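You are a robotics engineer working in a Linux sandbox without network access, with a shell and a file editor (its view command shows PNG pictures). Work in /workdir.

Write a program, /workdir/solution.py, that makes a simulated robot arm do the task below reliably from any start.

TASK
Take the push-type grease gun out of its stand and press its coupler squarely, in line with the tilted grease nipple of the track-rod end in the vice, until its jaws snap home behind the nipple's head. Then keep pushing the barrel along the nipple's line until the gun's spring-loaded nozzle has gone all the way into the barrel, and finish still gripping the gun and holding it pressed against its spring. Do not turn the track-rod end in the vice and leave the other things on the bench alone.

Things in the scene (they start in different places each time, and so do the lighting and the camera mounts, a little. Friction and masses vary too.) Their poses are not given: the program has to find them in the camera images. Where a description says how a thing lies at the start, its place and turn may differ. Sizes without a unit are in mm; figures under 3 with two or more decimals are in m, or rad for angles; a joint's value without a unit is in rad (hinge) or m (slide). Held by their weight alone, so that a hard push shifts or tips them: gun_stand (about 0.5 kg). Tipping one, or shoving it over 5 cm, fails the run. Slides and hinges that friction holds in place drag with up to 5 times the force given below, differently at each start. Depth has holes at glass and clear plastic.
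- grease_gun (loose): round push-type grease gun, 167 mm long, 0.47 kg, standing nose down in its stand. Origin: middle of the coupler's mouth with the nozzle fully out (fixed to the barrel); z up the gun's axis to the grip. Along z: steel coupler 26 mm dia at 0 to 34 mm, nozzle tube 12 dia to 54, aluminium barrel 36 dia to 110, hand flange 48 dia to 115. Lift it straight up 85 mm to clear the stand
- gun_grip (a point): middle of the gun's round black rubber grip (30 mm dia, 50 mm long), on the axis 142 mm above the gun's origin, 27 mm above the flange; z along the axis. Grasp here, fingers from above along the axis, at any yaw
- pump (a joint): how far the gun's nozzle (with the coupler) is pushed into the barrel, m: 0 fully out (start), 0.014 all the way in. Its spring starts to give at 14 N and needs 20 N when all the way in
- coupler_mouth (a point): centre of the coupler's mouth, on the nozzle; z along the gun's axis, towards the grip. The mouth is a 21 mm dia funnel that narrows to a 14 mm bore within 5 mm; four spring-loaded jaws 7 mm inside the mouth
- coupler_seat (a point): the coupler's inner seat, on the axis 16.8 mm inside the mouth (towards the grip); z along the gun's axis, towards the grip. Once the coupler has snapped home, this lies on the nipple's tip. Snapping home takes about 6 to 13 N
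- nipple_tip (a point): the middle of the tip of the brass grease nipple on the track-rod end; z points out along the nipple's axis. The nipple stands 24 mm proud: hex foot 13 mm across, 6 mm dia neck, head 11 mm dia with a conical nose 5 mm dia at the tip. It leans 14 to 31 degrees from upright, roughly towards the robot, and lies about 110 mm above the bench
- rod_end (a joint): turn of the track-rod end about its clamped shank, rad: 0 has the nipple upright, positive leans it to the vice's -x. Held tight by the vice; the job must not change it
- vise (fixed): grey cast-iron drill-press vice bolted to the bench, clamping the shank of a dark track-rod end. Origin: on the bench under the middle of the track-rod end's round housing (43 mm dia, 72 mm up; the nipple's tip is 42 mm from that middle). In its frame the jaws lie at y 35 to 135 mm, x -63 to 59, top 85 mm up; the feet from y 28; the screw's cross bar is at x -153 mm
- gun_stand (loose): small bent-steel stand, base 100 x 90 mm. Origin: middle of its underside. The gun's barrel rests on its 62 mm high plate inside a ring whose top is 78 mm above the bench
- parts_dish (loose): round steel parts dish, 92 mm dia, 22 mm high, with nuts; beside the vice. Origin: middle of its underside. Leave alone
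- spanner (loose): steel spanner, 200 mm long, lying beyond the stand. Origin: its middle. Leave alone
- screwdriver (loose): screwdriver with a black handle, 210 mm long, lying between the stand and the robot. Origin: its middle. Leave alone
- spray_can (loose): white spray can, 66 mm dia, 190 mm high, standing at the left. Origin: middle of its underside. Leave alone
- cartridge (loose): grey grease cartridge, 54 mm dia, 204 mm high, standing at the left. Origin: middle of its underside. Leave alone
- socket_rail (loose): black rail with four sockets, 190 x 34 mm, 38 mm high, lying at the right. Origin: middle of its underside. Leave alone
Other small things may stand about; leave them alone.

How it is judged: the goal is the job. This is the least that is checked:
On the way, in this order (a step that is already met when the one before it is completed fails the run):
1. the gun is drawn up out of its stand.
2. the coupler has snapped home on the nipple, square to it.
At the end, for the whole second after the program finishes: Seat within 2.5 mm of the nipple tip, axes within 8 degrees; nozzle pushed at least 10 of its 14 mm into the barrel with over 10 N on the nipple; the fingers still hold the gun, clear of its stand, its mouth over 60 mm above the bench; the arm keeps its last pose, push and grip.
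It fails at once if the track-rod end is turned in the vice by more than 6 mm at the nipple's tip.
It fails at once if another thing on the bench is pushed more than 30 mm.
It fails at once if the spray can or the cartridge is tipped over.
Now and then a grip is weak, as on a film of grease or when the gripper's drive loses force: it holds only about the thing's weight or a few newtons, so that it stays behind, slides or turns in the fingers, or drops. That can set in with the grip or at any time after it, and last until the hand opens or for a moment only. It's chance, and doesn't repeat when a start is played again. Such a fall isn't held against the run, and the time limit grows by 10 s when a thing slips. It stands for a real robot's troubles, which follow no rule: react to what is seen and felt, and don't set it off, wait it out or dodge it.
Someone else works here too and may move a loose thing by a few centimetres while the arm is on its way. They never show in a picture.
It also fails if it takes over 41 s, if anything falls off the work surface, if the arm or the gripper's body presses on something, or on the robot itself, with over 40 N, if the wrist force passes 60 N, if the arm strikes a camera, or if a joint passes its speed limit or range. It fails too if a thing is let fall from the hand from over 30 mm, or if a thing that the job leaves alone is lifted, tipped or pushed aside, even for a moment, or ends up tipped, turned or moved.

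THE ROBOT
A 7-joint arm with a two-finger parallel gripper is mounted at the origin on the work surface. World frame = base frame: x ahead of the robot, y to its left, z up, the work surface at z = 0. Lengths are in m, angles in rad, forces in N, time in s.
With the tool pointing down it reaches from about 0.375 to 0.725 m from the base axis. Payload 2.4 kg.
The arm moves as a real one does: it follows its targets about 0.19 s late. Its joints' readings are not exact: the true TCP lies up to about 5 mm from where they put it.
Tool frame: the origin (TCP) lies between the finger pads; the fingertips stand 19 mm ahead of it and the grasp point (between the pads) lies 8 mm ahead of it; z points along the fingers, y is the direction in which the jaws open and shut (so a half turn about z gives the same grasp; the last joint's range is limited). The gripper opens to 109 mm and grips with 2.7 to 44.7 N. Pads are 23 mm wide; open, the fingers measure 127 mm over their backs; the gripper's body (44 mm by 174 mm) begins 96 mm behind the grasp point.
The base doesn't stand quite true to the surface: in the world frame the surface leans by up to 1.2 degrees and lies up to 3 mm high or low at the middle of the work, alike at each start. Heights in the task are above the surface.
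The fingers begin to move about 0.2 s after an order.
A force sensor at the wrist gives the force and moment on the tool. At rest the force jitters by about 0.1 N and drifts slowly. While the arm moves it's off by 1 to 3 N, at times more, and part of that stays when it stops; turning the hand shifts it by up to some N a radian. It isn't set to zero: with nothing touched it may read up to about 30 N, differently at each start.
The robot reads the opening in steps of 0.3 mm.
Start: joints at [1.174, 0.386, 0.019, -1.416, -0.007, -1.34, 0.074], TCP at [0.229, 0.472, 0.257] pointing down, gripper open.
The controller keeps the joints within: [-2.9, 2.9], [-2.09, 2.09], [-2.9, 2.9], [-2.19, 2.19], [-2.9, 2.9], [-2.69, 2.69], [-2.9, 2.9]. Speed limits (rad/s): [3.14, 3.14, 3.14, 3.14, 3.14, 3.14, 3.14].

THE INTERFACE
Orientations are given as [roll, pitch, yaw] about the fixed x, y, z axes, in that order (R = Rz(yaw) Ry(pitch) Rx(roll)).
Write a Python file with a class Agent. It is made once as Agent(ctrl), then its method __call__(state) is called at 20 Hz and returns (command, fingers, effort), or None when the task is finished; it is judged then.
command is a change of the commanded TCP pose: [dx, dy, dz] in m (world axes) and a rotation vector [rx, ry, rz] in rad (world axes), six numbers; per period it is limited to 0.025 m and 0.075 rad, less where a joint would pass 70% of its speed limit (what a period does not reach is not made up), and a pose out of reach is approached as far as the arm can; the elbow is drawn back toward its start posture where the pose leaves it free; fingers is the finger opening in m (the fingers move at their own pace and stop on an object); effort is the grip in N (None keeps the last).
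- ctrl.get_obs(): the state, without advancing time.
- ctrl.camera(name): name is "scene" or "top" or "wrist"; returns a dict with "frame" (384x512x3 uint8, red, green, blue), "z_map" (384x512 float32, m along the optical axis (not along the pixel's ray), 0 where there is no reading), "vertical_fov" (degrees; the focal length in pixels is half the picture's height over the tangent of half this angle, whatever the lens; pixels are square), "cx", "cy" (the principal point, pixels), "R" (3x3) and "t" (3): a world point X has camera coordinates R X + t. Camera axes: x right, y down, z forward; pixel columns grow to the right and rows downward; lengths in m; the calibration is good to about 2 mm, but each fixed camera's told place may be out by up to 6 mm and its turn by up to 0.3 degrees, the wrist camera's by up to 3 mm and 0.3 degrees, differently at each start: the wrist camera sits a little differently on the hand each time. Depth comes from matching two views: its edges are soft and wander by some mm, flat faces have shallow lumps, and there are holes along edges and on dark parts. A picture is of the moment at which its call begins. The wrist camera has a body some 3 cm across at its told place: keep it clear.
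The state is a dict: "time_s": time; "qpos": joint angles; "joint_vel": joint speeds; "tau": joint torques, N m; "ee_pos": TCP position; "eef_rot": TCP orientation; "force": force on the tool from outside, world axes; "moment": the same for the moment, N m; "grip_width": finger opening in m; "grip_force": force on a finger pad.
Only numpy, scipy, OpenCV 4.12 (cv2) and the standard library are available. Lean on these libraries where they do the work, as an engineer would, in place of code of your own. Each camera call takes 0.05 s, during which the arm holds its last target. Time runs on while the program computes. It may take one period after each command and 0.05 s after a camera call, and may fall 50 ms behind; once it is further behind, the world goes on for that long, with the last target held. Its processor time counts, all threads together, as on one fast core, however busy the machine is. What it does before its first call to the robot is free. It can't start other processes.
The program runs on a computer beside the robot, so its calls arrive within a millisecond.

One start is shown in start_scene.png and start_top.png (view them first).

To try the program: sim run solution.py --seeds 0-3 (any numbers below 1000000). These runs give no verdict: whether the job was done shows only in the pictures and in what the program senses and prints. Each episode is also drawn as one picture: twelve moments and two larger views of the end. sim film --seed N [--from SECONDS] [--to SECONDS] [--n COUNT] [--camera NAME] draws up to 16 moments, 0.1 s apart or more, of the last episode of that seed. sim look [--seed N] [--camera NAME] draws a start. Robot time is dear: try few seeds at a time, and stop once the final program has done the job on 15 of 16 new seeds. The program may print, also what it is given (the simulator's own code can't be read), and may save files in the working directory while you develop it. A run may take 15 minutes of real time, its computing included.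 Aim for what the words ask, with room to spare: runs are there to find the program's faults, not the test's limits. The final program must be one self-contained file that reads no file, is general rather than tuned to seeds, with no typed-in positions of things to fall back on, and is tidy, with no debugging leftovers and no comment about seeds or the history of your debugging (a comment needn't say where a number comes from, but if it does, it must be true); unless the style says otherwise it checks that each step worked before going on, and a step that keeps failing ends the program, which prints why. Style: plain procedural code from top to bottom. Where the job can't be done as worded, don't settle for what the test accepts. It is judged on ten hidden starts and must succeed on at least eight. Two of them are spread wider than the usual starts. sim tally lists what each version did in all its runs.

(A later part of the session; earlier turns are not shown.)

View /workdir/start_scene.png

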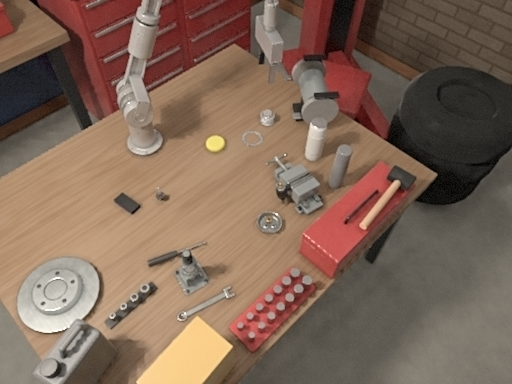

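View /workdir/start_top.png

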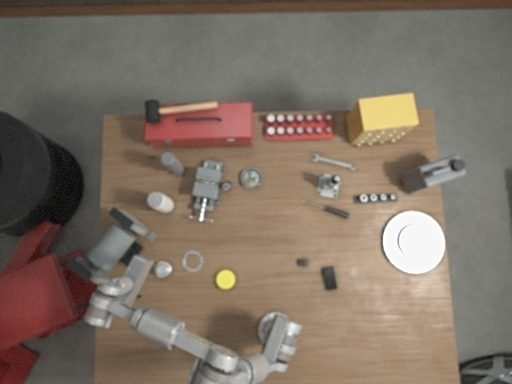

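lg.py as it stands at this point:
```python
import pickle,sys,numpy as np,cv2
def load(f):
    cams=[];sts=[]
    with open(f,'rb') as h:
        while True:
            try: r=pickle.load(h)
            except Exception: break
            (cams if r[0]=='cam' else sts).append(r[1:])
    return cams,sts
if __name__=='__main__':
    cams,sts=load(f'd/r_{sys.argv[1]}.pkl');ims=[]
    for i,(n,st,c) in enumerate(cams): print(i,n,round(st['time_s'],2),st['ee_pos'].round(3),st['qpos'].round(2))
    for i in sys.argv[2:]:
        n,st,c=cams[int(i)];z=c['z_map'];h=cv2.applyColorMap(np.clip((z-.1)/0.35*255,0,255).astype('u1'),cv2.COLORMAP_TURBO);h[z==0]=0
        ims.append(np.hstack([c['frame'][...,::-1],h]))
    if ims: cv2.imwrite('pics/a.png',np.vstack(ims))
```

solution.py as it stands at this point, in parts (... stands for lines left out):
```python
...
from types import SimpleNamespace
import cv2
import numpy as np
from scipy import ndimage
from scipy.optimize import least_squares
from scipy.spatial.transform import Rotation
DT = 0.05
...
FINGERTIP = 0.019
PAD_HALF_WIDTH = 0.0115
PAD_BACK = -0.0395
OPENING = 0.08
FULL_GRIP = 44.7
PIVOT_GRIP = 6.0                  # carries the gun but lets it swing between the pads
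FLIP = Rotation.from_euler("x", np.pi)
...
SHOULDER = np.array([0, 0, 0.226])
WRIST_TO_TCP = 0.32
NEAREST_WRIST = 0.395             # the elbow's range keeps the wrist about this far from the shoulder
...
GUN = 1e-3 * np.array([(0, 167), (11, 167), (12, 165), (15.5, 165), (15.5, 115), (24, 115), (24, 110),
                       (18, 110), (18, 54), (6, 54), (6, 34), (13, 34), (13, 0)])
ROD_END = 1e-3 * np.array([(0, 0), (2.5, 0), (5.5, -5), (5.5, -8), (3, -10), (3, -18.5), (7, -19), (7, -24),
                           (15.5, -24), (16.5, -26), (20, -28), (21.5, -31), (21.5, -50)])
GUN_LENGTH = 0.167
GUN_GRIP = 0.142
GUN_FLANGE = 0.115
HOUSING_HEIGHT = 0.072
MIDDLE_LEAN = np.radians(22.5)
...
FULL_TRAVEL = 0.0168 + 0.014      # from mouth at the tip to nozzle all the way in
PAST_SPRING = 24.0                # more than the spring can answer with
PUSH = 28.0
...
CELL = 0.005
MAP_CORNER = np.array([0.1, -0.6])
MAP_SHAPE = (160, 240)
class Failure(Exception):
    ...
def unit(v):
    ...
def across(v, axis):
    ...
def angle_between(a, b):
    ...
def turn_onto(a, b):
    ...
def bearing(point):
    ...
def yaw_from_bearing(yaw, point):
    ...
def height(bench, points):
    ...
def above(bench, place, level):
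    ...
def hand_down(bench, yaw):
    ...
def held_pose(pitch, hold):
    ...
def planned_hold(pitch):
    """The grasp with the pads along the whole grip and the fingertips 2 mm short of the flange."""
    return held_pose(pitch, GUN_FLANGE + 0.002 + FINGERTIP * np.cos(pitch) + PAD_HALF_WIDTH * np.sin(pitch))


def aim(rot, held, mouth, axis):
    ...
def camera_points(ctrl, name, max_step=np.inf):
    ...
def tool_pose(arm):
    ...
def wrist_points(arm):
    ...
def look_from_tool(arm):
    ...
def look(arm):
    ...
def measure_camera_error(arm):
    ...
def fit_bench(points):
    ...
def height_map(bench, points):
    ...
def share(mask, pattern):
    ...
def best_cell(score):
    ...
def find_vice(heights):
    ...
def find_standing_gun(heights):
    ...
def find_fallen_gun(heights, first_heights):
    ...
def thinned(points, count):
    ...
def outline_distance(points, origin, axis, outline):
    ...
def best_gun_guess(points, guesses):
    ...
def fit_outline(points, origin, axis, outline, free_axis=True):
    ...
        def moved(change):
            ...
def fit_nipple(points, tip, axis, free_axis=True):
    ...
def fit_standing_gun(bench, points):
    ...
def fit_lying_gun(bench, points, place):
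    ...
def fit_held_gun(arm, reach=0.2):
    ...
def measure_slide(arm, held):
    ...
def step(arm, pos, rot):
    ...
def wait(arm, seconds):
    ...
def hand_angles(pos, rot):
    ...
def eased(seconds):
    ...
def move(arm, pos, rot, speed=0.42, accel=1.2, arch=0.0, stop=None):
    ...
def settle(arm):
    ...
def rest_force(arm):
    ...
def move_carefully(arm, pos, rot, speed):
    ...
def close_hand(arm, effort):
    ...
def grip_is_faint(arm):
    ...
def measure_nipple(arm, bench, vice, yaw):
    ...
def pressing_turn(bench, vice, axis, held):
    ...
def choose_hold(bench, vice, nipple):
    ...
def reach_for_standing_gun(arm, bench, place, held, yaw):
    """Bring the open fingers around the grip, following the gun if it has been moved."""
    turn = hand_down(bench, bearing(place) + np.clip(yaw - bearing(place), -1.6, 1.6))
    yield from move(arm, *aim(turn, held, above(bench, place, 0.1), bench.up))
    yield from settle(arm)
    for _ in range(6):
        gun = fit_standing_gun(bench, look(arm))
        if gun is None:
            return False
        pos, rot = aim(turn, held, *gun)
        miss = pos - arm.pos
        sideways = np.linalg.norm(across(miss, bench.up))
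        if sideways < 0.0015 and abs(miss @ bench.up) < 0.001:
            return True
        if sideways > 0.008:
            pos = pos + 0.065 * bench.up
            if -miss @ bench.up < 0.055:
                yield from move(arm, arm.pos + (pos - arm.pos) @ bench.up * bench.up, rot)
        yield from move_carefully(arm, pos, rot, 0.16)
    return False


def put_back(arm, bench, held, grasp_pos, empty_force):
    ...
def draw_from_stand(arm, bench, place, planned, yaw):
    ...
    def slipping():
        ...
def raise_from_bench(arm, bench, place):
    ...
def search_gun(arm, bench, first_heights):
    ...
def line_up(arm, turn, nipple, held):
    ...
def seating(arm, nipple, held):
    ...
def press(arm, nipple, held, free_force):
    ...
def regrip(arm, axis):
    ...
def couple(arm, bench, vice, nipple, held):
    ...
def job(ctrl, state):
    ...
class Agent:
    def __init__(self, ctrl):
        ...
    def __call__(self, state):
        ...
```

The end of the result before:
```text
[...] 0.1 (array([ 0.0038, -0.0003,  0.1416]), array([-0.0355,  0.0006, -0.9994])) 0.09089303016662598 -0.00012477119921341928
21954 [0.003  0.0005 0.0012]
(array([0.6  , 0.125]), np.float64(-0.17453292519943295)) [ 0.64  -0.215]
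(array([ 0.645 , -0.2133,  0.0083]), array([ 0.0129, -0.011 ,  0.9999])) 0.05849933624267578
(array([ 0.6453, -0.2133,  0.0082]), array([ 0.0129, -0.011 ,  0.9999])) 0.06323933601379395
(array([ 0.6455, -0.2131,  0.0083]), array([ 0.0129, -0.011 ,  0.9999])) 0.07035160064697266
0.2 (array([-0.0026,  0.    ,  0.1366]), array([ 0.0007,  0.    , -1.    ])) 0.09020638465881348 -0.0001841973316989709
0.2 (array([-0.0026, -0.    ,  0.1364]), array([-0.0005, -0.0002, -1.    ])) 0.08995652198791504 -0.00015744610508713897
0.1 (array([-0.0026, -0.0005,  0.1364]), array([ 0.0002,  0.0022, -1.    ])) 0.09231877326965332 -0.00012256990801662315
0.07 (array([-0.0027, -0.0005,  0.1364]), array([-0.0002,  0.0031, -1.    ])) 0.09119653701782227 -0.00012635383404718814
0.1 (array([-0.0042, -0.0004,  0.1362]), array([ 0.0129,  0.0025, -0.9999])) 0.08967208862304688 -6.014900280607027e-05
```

```bash
cd /workdir; cat solution.py harness.py > dev.py; sim run dev.py --seeds 123,116,110,9
```

```text
seed 123: ran (21.62 s, 0.07 s of it while the program computed)
  peaks (forces smoothed over 0.04 s; joint_speed as a share of its limit): {'wrist_N': 27.17, 'joint_speed': 0.48}
  printed:
    log /workdir/d/r_180164.pkl
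     0.00 measure_camera_error [ 0.0006 -0.0008 -0.0002]
     4.27 fit_nipple (array([ 0.4544, -0.158 ,  0.1127]), array([-0.453 ,  0.1228,  0.883 ]))
     4.77 choose_hold (array([-0.0191, -0.    ,  0.1361]), array([ 0.1392,  0.    , -0.9903]))
     6.27 fit_standing_gun (array([0.5112, 0.1228, 0.0142]), array([ 0.0112, -0.0116,  0.9999]))
     7.52 fit_standing_gun (array([0.5113, 0.1229, 0.0141]), array([ 0.0112, -0.0116,  0.9999]))
     8.52 close_hand end True
     8.52 fit_held_gun (array([-0.0186, -0.    ,  0.1359]), array([ 0.1279,  0.0013, -0.9918]))
    10.22 fit_held_gun (array([-0.0183, -0.0005,  0.1359]), array([ 0.1253,  0.0046, -0.9921]))
    12.77 fit_held_gun (array([-0.0182,  0.0002,  0.1359]), array([ 0.1243, -0.0018, -0.9922]))
    12.77 fit_nipple (array([ 0.4541, -0.158 ,  0.1124]), array([-0.453 ,  0.1228,  0.883 ]))
    13.77 fit_held_gun (array([-0.0179,  0.0007,  0.1359]), array([ 0.1237, -0.0041, -0.9923]))
    13.77 line_up end 
    20.27 press end True
    20.27 fit_held_gun (array([-0.0169,  0.0011,  0.1358]), array([ 0.1144, -0.0071, -0.9934]))
    Pressed home: 31.8 mm past the tip, 0.5 degrees off line, 28 N
seed 116: ran (24.39 s, 0.09 s of it while the program computed)
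  peaks (forces smoothed over 0.04 s; joint_speed as a share of its limit): {'wrist_N': 25.83, 'joint_speed': 0.27}
  printed:
    log /workdir/d/r_17466.pkl
     0.00 measure_camera_error [ 0.0031 -0.002   0.001 ]
     4.29 fit_nipple (array([0.4237, 0.1004, 0.1169]), array([-0.3443, -0.1602,  0.9251]))
     4.79 choose_hold (array([-0.   , -0.   ,  0.136]), array([ 0.,  0., -1.]))
     6.94 fit_standing_gun (array([ 0.4587, -0.1958,  0.0107]), array([ 0.017 , -0.0132,  0.9998]))
     8.24 fit_standing_gun (array([ 0.4586, -0.1958,  0.0107]), array([ 0.017 , -0.0132,  0.9998]))
     9.24 fit_standing_gun (array([ 0.4588, -0.1954,  0.0107]), array([ 0.017 , -0.0132,  0.9998]))
     9.84 fit_standing_gun (array([ 0.4588, -0.1954,  0.0107]), array([ 0.017 , -0.0132,  0.9998]))
    10.44 fit_standing_gun (array([ 0.4586, -0.1955,  0.0108]), array([ 0.017 , -0.0132,  0.9998]))
    11.44 close_hand end True
    11.44 fit_held_gun (array([ 0.0028, -0.0004,  0.1361]), array([-0.02  ,  0.0042, -0.9998]))
    13.14 fit_held_gun (array([ 0.0026, -0.0002,  0.1361]), array([-0.018 ,  0.0022, -0.9998]))
    15.69 fit_held_gun (array([ 0.0024, -0.0003,  0.1361]), array([-0.0167,  0.0034, -0.9999]))
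    15.69 fit_nipple (array([0.4241, 0.1   , 0.117 ]), array([-0.3443, -0.1602,  0.9251]))
    17.14 fit_held_gun (array([ 0.0026, -0.0003,  0.1361]), array([-0.0176,  0.0038, -0.9998]))
    17.14 line_up end 
    23.04 press end True
    23.04 fit_held_gun (array([ 0.0011, -0.    ,  0.1359]), array([-0.0062,  0.0007, -1.    ]))
    Pressed home: 31.5 mm past the tip, 0.6 degrees off line, 29 N
seed 110: ran (23.21 s, 0.11 s of it while the program computed)
  peaks (forces smoothed over 0.04 s; joint_speed as a share of its limit): {'wrist_N': 27.17, 'joint_speed': 0.28}
  printed:
    log /workdir/d/r_73578.pkl
     0.00 measure_camera_error [-0.0006 -0.0003 -0.0005]
     4.81 fit_nipple (array([ 0.515 , -0.2782,  0.113 ]), array([-0.3618, -0.0117,  0.9322]))
     5.31 choose_hold (array([-0.   , -0.   ,  0.136]), array([ 0.,  0., -1.]))
     7.06 fit_standing_gun (array([0.588 , 0.1254, 0.0134]), array([ 0.0162, -0.0094,  0.9998]))
     7.81 fit_standing_gun (array([0.5879, 0.1257, 0.0134]), array([ 0.0162, -0.0094,  0.9998]))
     8.81 fit_standing_gun (array([0.588 , 0.126 , 0.0134]), array([ 0.0162, -0.0094,  0.9998]))
     9.81 close_hand end True
     9.81 fit_held_gun (array([ 0.002 , -0.0012,  0.1356]), array([-0.0111,  0.0096, -0.9999]))
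    11.51 fit_held_gun (array([ 0.0013, -0.0003,  0.1355]), array([-0.0065,  0.0026, -1.    ]))
    14.26 fit_held_gun (array([ 0.0012, -0.0004,  0.1355]), array([-0.0063,  0.0039, -1.    ]))
    14.26 fit_nipple (array([ 0.5151, -0.2781,  0.1131]), array([-0.3618, -0.0117,  0.9322]))
    15.71 fit_held_gun (array([ 0.0014, -0.0003,  0.1355]), array([-0.0072,  0.003 , -1.    ]))
    15.71 line_up end 
    21.86 press end True
    21.86 fit_held_gun (array([-0.0021, -0.001 ,  0.1351]), array([ 0.0206,  0.0079, -0.9998]))
    Pressed home: 31.7 mm past the tip, 1.1 degrees off line, 29 N
seed 9: ran (22.25 s, 0.1 s of it while the program computed)
  peaks (forces smoothed over 0.04 s; joint_speed as a share of its limit): {'wrist_N': 27.71, 'joint_speed': 0.26}
  printed:
    log /workdir/d/r_51328.pkl
     0.00 measure_camera_error [ 0.0011  0.0009 -0.0002]
     4.70 fit_nipple (array([ 0.6112, -0.2284,  0.1127]), array([-0.3481, -0.0971,  0.9324]))
     5.20 choose_hold (array([-0.   , -0.   ,  0.136]), array([ 0.,  0., -1.]))
     7.00 fit_standing_gun (array([0.5906, 0.1886, 0.0143]), array([ 0.0145, -0.0103,  0.9998]))
     8.20 fit_standing_gun (array([0.5905, 0.1893, 0.0141]), array([ 0.0145, -0.0103,  0.9998]))
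     9.20 close_hand end True
     9.20 fit_held_gun (array([ 0.0024, -0.0007,  0.1348]), array([-0.0172,  0.0063, -0.9998]))
    10.90 fit_held_gun (array([0.0013, 0.0001, 0.1349]), array([-0.0097,  0.001 , -1.    ]))
    13.65 fit_held_gun (array([ 0.0014, -0.0006,  0.1348]), array([-0.01  ,  0.0056, -0.9999]))
    13.65 fit_nipple (array([ 0.6113, -0.2285,  0.1127]), array([-0.3481, -0.0971,  0.9324]))
    14.60 fit_held_gun (array([ 0.0012, -0.0005,  0.1348]), array([-0.009 ,  0.0048, -0.9999]))
    14.60 line_up end 
    20.90 press end True
    20.90 fit_held_gun (array([-0.0016, -0.0004,  0.1347]), array([ 0.0142,  0.0041, -0.9999]))
    Pressed home: 32.1 mm past the tip, 0.6 degrees off line, 29 N
seed 9 drawn, picture: /workdir/pics/film_30_9.png
seed 110 drawn, picture: /workdir/pics/film_30_110.png
seed 116 drawn, picture: /workdir/pics/film_30_116.png
seed 123 drawn, picture: /workdir/pics/film_30_123.png
4 run
```

```bash
cd /workdir; python3 - <<'E'
s=open('solution.py').read()
s=s.replace("fingertips 2 mm short","fingertips 3 mm short").replace("GUN_FLANGE + 0.002 +","GUN_FLANGE + 0.003 +")
s=s.replace("if sideways < 0.0015 and abs(miss @ bench.up) < 0.001:","if sideways < 0.0022 and abs(miss @ bench.up) < 0.0012:")
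open('solution.py','w').write(s)
E
cat > inj.py <<'E'

# (mark, delay, kind, duration): kind 'weak' = least grip until the hand opens, 'open' = fingers apart for duration
_call = Agent.__call__
def _inject(t, m, st, out):
    mark, delay, kind, dur, hide = FAULT
    if mark not in m or t < m[mark] + delay or _G.get('over'): _G['hide'] = False; return out
    if 'on' not in _G: _G['on'] = t; print('%5.2f' % t, 'FAULT', FAULT)
    if out[1] > 0.03 or t > _G['on'] + dur - 1e-3: _G['over'] = True; return out
    _G['hide'] = hide
    return (out[0], out[1], 2.7) if kind == 'weak' else (out[0], 0.033, out[2])
def _spoof(st):
    if _G.get('hide') and st['grip_force'] > 0.3: st = dict(st, grip_force=44.7)
    return st
Agent.__call__ = lambda s, st: _call(s, _spoof(st))
_Ctrl.get_obs = lambda s: _spoof(s.c.get_obs())
E
t(){ (cat solution.py harness.py; echo "FAULT=$2"; cat inj.py) > dev_$3.py; sim run dev_$3.py --seeds $1; }; declare -f t > t.sh
t 2 "('close_hand_end',0.0,'weak',99,True)" a; t 4 "('line_up',0.7,'weak',99,True)" b;  t 5 "('line_up',0.7,'open',0.5,False)" c
```

```text
seed 2: ran (24.92 s, 0.17 s of it while the program computed)
  peaks (forces smoothed over 0.04 s; joint_speed as a share of its limit): {'wrist_N': 23.47, 'joint_speed': 0.33}
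  printed:
    log /workdir/d/r_3921.pkl
     0.00 measure_camera_error [-0.0013  0.0001  0.0008]
     2.92 fit_nipple (array([0.5517, 0.1918, 0.1158]), array([-0.3817,  0.1444,  0.9129]))
     3.42 choose_hold (array([-0.   , -0.   ,  0.137]), array([ 0.,  0., -1.]))
     5.22 fit_standing_gun (array([ 0.62  , -0.1717,  0.009 ]), array([ 0.0131, -0.0122,  0.9998]))
     6.42 fit_standing_gun (array([ 0.6201, -0.1718,  0.009 ]), array([ 0.0131, -0.0122,  0.9998]))
     7.42 close_hand end True
     7.42 fit_held_gun (array([0.0011, 0.0008, 0.1357]), array([-0.0033, -0.0073, -1.    ]))
     7.42 FAULT ('close_hand_end', 0.0, 'weak', 99, True)
    The gun slips: putting it back to grasp it again
     8.52 put_back end True
     9.92 search_gun end (array([ 0.62 , -0.175]), True)
    10.57 fit_standing_gun (array([ 0.6205, -0.172 ,  0.009 ]), array([ 0.0131, -0.0122,  0.9998]))
    11.82 fit_standing_gun (array([ 0.6204, -0.1723,  0.0091]), array([ 0.0131, -0.0122,  0.9998]))
    12.82 close_hand end True
    12.82 fit_held_gun (array([0.0006, 0.0004, 0.1356]), array([-0.0039, -0.0033, -1.    ]))
    14.52 fit_held_gun (array([0.0005, 0.0013, 0.1358]), array([-0.0031, -0.0098, -0.9999]))
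    17.22 fit_held_gun (array([0.0004, 0.0007, 0.1356]), array([-0.0025, -0.0057, -1.    ]))
    17.22 fit_nipple (array([0.5533, 0.1918, 0.1163]), array([-0.3817,  0.1444,  0.9129]))
    18.67 fit_held_gun (array([0.0003, 0.0006, 0.1356]), array([-0.0013, -0.0058, -1.    ]))
    18.67 line_up end 
    23.57 press end True
    23.57 fit_held_gun (array([-0.0019,  0.0001,  0.1354]), array([ 0.0157, -0.0015, -0.9999]))
    Pressed home: 31.2 mm past the tip, 0.5 degrees off line, 28 N
seed 2 drawn, picture: /workdir/pics/film_31_2.png
1 run
seed 4: ran (20.8 s, 0.05 s of it while the program computed)
  peaks (forces smoothed over 0.04 s; joint_speed as a share of its limit): {'wrist_N': 5.39, 'joint_speed': 0.34}
  printed:
    log /workdir/d/r_117943.pkl
     0.00 measure_camera_error [ 0.0016 -0.0004  0.0021]
     2.75 fit_nipple (array([0.5765, 0.2427, 0.1168]), array([-0.351 ,  0.1435,  0.9253]))
     3.25 choose_hold (array([-0.   , -0.   ,  0.137]), array([ 0.,  0., -1.]))
     5.25 fit_standing_gun (array([ 0.5481, -0.1929,  0.0095]), array([ 0.0151, -0.0127,  0.9998]))
     6.35 fit_standing_gun (array([ 0.5488, -0.1931,  0.0094]), array([ 0.0151, -0.0127,  0.9998]))
     7.35 close_hand end True
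     7.35 fit_held_gun (array([0.0007, 0.0004, 0.136 ]), array([-0.0003, -0.0035, -1.    ]))
     9.05 fit_held_gun (array([0.0008, 0.0004, 0.1361]), array([-0.0006, -0.0032, -1.    ]))
     9.75 FAULT ('line_up', 0.7, 'weak', 99, True)
    11.85 fit_held_gun (array([ 0.013 , -0.0256,  0.1462]), array([-0.0825,  0.1768, -0.9808]))
    11.85 fit_nipple (array([0.5771, 0.2427, 0.117 ]), array([-0.351 ,  0.1435,  0.9253]))
    13.25 fit_held_gun None
    13.25 line_up end 
    14.35 search_gun end (array([0.415, 0.52 ]), True)
    16.00 fit_standing_gun None
    17.10 search_gun end (array([0.415, 0.52 ]), True)
    17.75 fit_standing_gun None
    18.80 search_gun end (array([0.415, 0.52 ]), True)
    19.45 fit_standing_gun None
    Giving up: the gun cannot be kept in the hand
seed 4 drawn, picture: /workdir/pics/film_32_4.png
1 run
seed 5: ran (20.42 s, 0.07 s of it while the program computed)
  peaks (forces smoothed over 0.04 s; joint_speed as a share of its limit): {'wrist_N': 6.04, 'joint_speed': 0.32}
  printed:
    log /workdir/d/r_21954.pkl
     0.00 measure_camera_error [0.003  0.0005 0.0012]
     3.02 fit_nipple (array([0.5937, 0.132 , 0.1172]), array([-0.2347,  0.0338,  0.9715]))
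     3.52 choose_hold (array([-0.   , -0.   ,  0.137]), array([ 0.,  0., -1.]))
     5.38 fit_standing_gun (array([ 0.6451, -0.2133,  0.0083]), array([ 0.0129, -0.011 ,  0.9999]))
     6.58 fit_standing_gun (array([ 0.6454, -0.2131,  0.0083]), array([ 0.0129, -0.011 ,  0.9999]))
     7.17 fit_standing_gun (array([ 0.6454, -0.2131,  0.0083]), array([ 0.0129, -0.011 ,  0.9999]))
     8.18 close_hand end True
     8.18 fit_held_gun (array([-0.0004, -0.0001,  0.1355]), array([ 0.0002, -0.0009, -1.    ]))
     9.88 fit_held_gun (array([-0.0002,  0.0005,  0.1356]), array([-0.0015, -0.0045, -1.    ]))
    10.57 FAULT ('line_up', 0.7, 'open', 0.5, False)
    12.43 fit_held_gun None
    12.43 line_up end 
    13.47 search_gun end (array([0.425, 0.525]), True)
    15.47 fit_standing_gun None
    16.57 search_gun end (array([0.415, 0.525]), True)
    17.27 fit_standing_gun None
    18.38 search_gun end (array([0.415, 0.525]), True)
    19.07 fit_standing_gun None
    Giving up: the gun cannot be kept in the hand
seed 5 drawn, picture: /workdir/pics/film_33_5.png
1 run
```

View /workdir/pics/film_32_4.png

View /workdir/pics/film_33_5.png

```bash
cd /workdir; python3 - <<'E'
from lg import *
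np.set_printoptions(precision=2,suppress=True,linewidth=200)
cams,sts=load('d/r_117943.pkl')
for s,o in sts[::2]:
    if 9.5<s['time_s']<13.3: print(round(s['time_s'],2),s['ee_pos']*1e3,s['force'],round(s['grip_force'],1),round(s['grip_width']*1e3,1))
E
```

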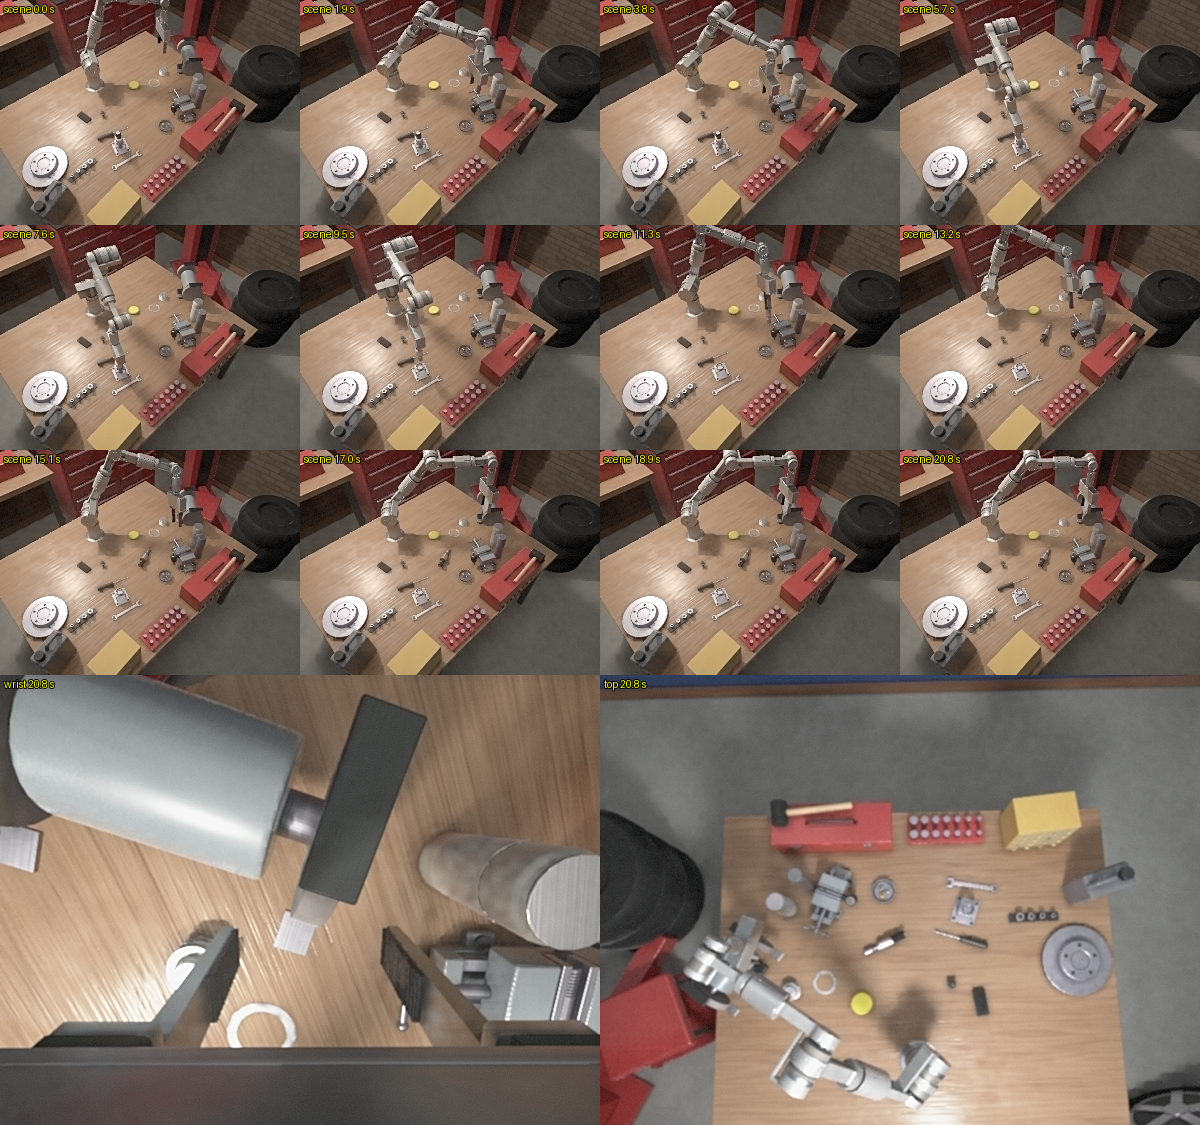

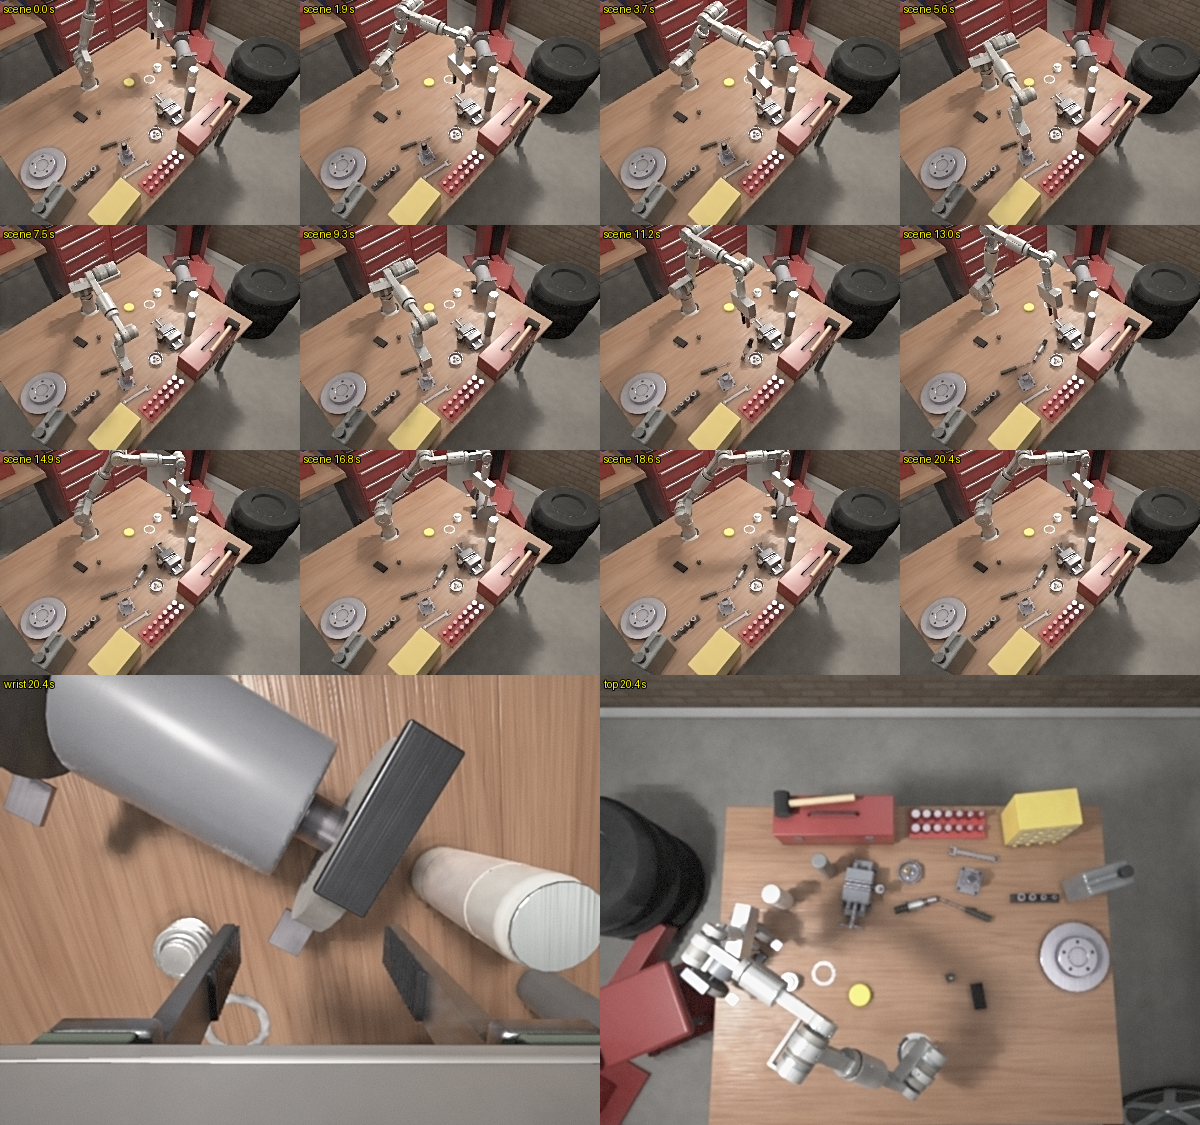

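```text
9.55 [ 548.55 -171.31  274.4 ] [-10.6   -2.23  -6.79] 44.7 29.3
9.65 [ 547.84 -146.62  279.19] [-11.25  -2.08  -7.51] 44.7 29.3
9.75 [ 545.22 -121.39  284.64] [-11.17  -1.01  -6.78] 44.7 29.3
9.85 [542.03 -94.36 290.01] [-12.56  -3.77  -7.63] 44.7 29.8
9.95 [539.05 -62.86 294.7 ] [-12.36  -2.98  -7.88] 44.7 29.8
10.05 [535.67 -29.36 298.37] [-14.4   -1.62  -8.65] 44.7 29.8
10.15 [532.17   6.44 300.67] [-12.7   -1.21  -8.22] 44.7 29.8
10.25 [528.38  43.63 301.36] [-10.52   1.37  -8.3 ] 44.7 30.1
10.35 [524.66  78.24 300.67] [-11.45   0.11 -10.13] 44.7 30.1
10.45 [520.91 111.81 298.53] [-11.6    0.13  -8.86] 44.7 30.1
10.55 [517.13 143.48 296.72] [-12.96  -0.55  -7.75] 44.7 30.1
10.65 [514.01 172.41 293.59] [-12.56  -1.41  -8.45] 44.7 30.1
10.75 [511.09 197.7  289.43] [-11.48  -2.13  -9.65] 44.7 30.1
10.85 [508.7  218.6  285.41] [-11.63   0.38  -8.76] 44.7 30.3
10.95 [506.17 234.81 281.53] [-10.76   0.27  -7.94] 44.7 30.6
11.05 [504.94 243.64 278.65] [-12.19   1.2   -7.66] 44.7 32.1
11.15 [505.64 245.58 276.92] [-11.75  -0.42  -8.29] 44.7 33.9
11.25 [506.92 245.64 276.44] [-11.94  -0.4   -8.47] 44.7 34.7
11.35 [507.9  245.3  276.33] [-12.22  -0.86  -8.64] 44.7 33.4
11.45 [508.67 244.91 276.33] [-11.53  -0.43  -8.24] 44.7 31.9
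11.55 [508.7  245.2  276.15] [-11.67  -0.68  -8.41] 44.7 31.6
11.65 [508.72 245.63 276.11] [-11.35  -0.63  -8.66] 44.7 32.6
11.75 [508.67 245.87 276.04] [-11.51  -0.53  -8.37] 44.7 34.2
11.85 [508.68 245.98 276.07] [-11.55  -0.54  -7.86] 44.7 34.7
12.05 [508.93 245.79 276.2 ] [-11.16  -1.22  -7.18] 44.7 31.9
12.15 [512.07 245.86 277.35] [-12.41  -1.17  -3.26] 0.0 10.7
12.25 [516.8  246.99 276.29] [-10.84  -0.46  -3.96] 0.0 1.3
12.35 [518.51 256.38 271.75] [-10.44  -1.17  -2.78] 0.0 0.5
12.45 [520.42 265.3  268.18] [-11.78  -0.72  -4.14] 0.0 0.5
12.55 [521.42 267.14 266.73] [-11.38  -0.61  -4.06] 0.0 0.5
12.65 [521.55 266.63 265.74] [-11.2   -0.27  -3.35] 0.0 0.5
12.75 [521.36 265.86 265.06] [-12.16  -0.73  -3.35] 0.0 0.5
12.85 [521.25 265.3  264.77] [-11.79  -0.86  -3.56] 0.0 0.5
12.95 [521.02 264.82 264.46] [-11.94  -0.86  -3.6 ] 0.0 0.5
13.05 [520.62 264.65 264.02] [-11.97  -0.57  -3.22] 0.0 0.5
13.15 [520.37 264.57 263.62] [-11.74  -0.6   -3.64] 0.0 0.5
13.25 [520.06 264.46 263.28] [-11.57  -0.29  -3.26] 0.0 0.5
```

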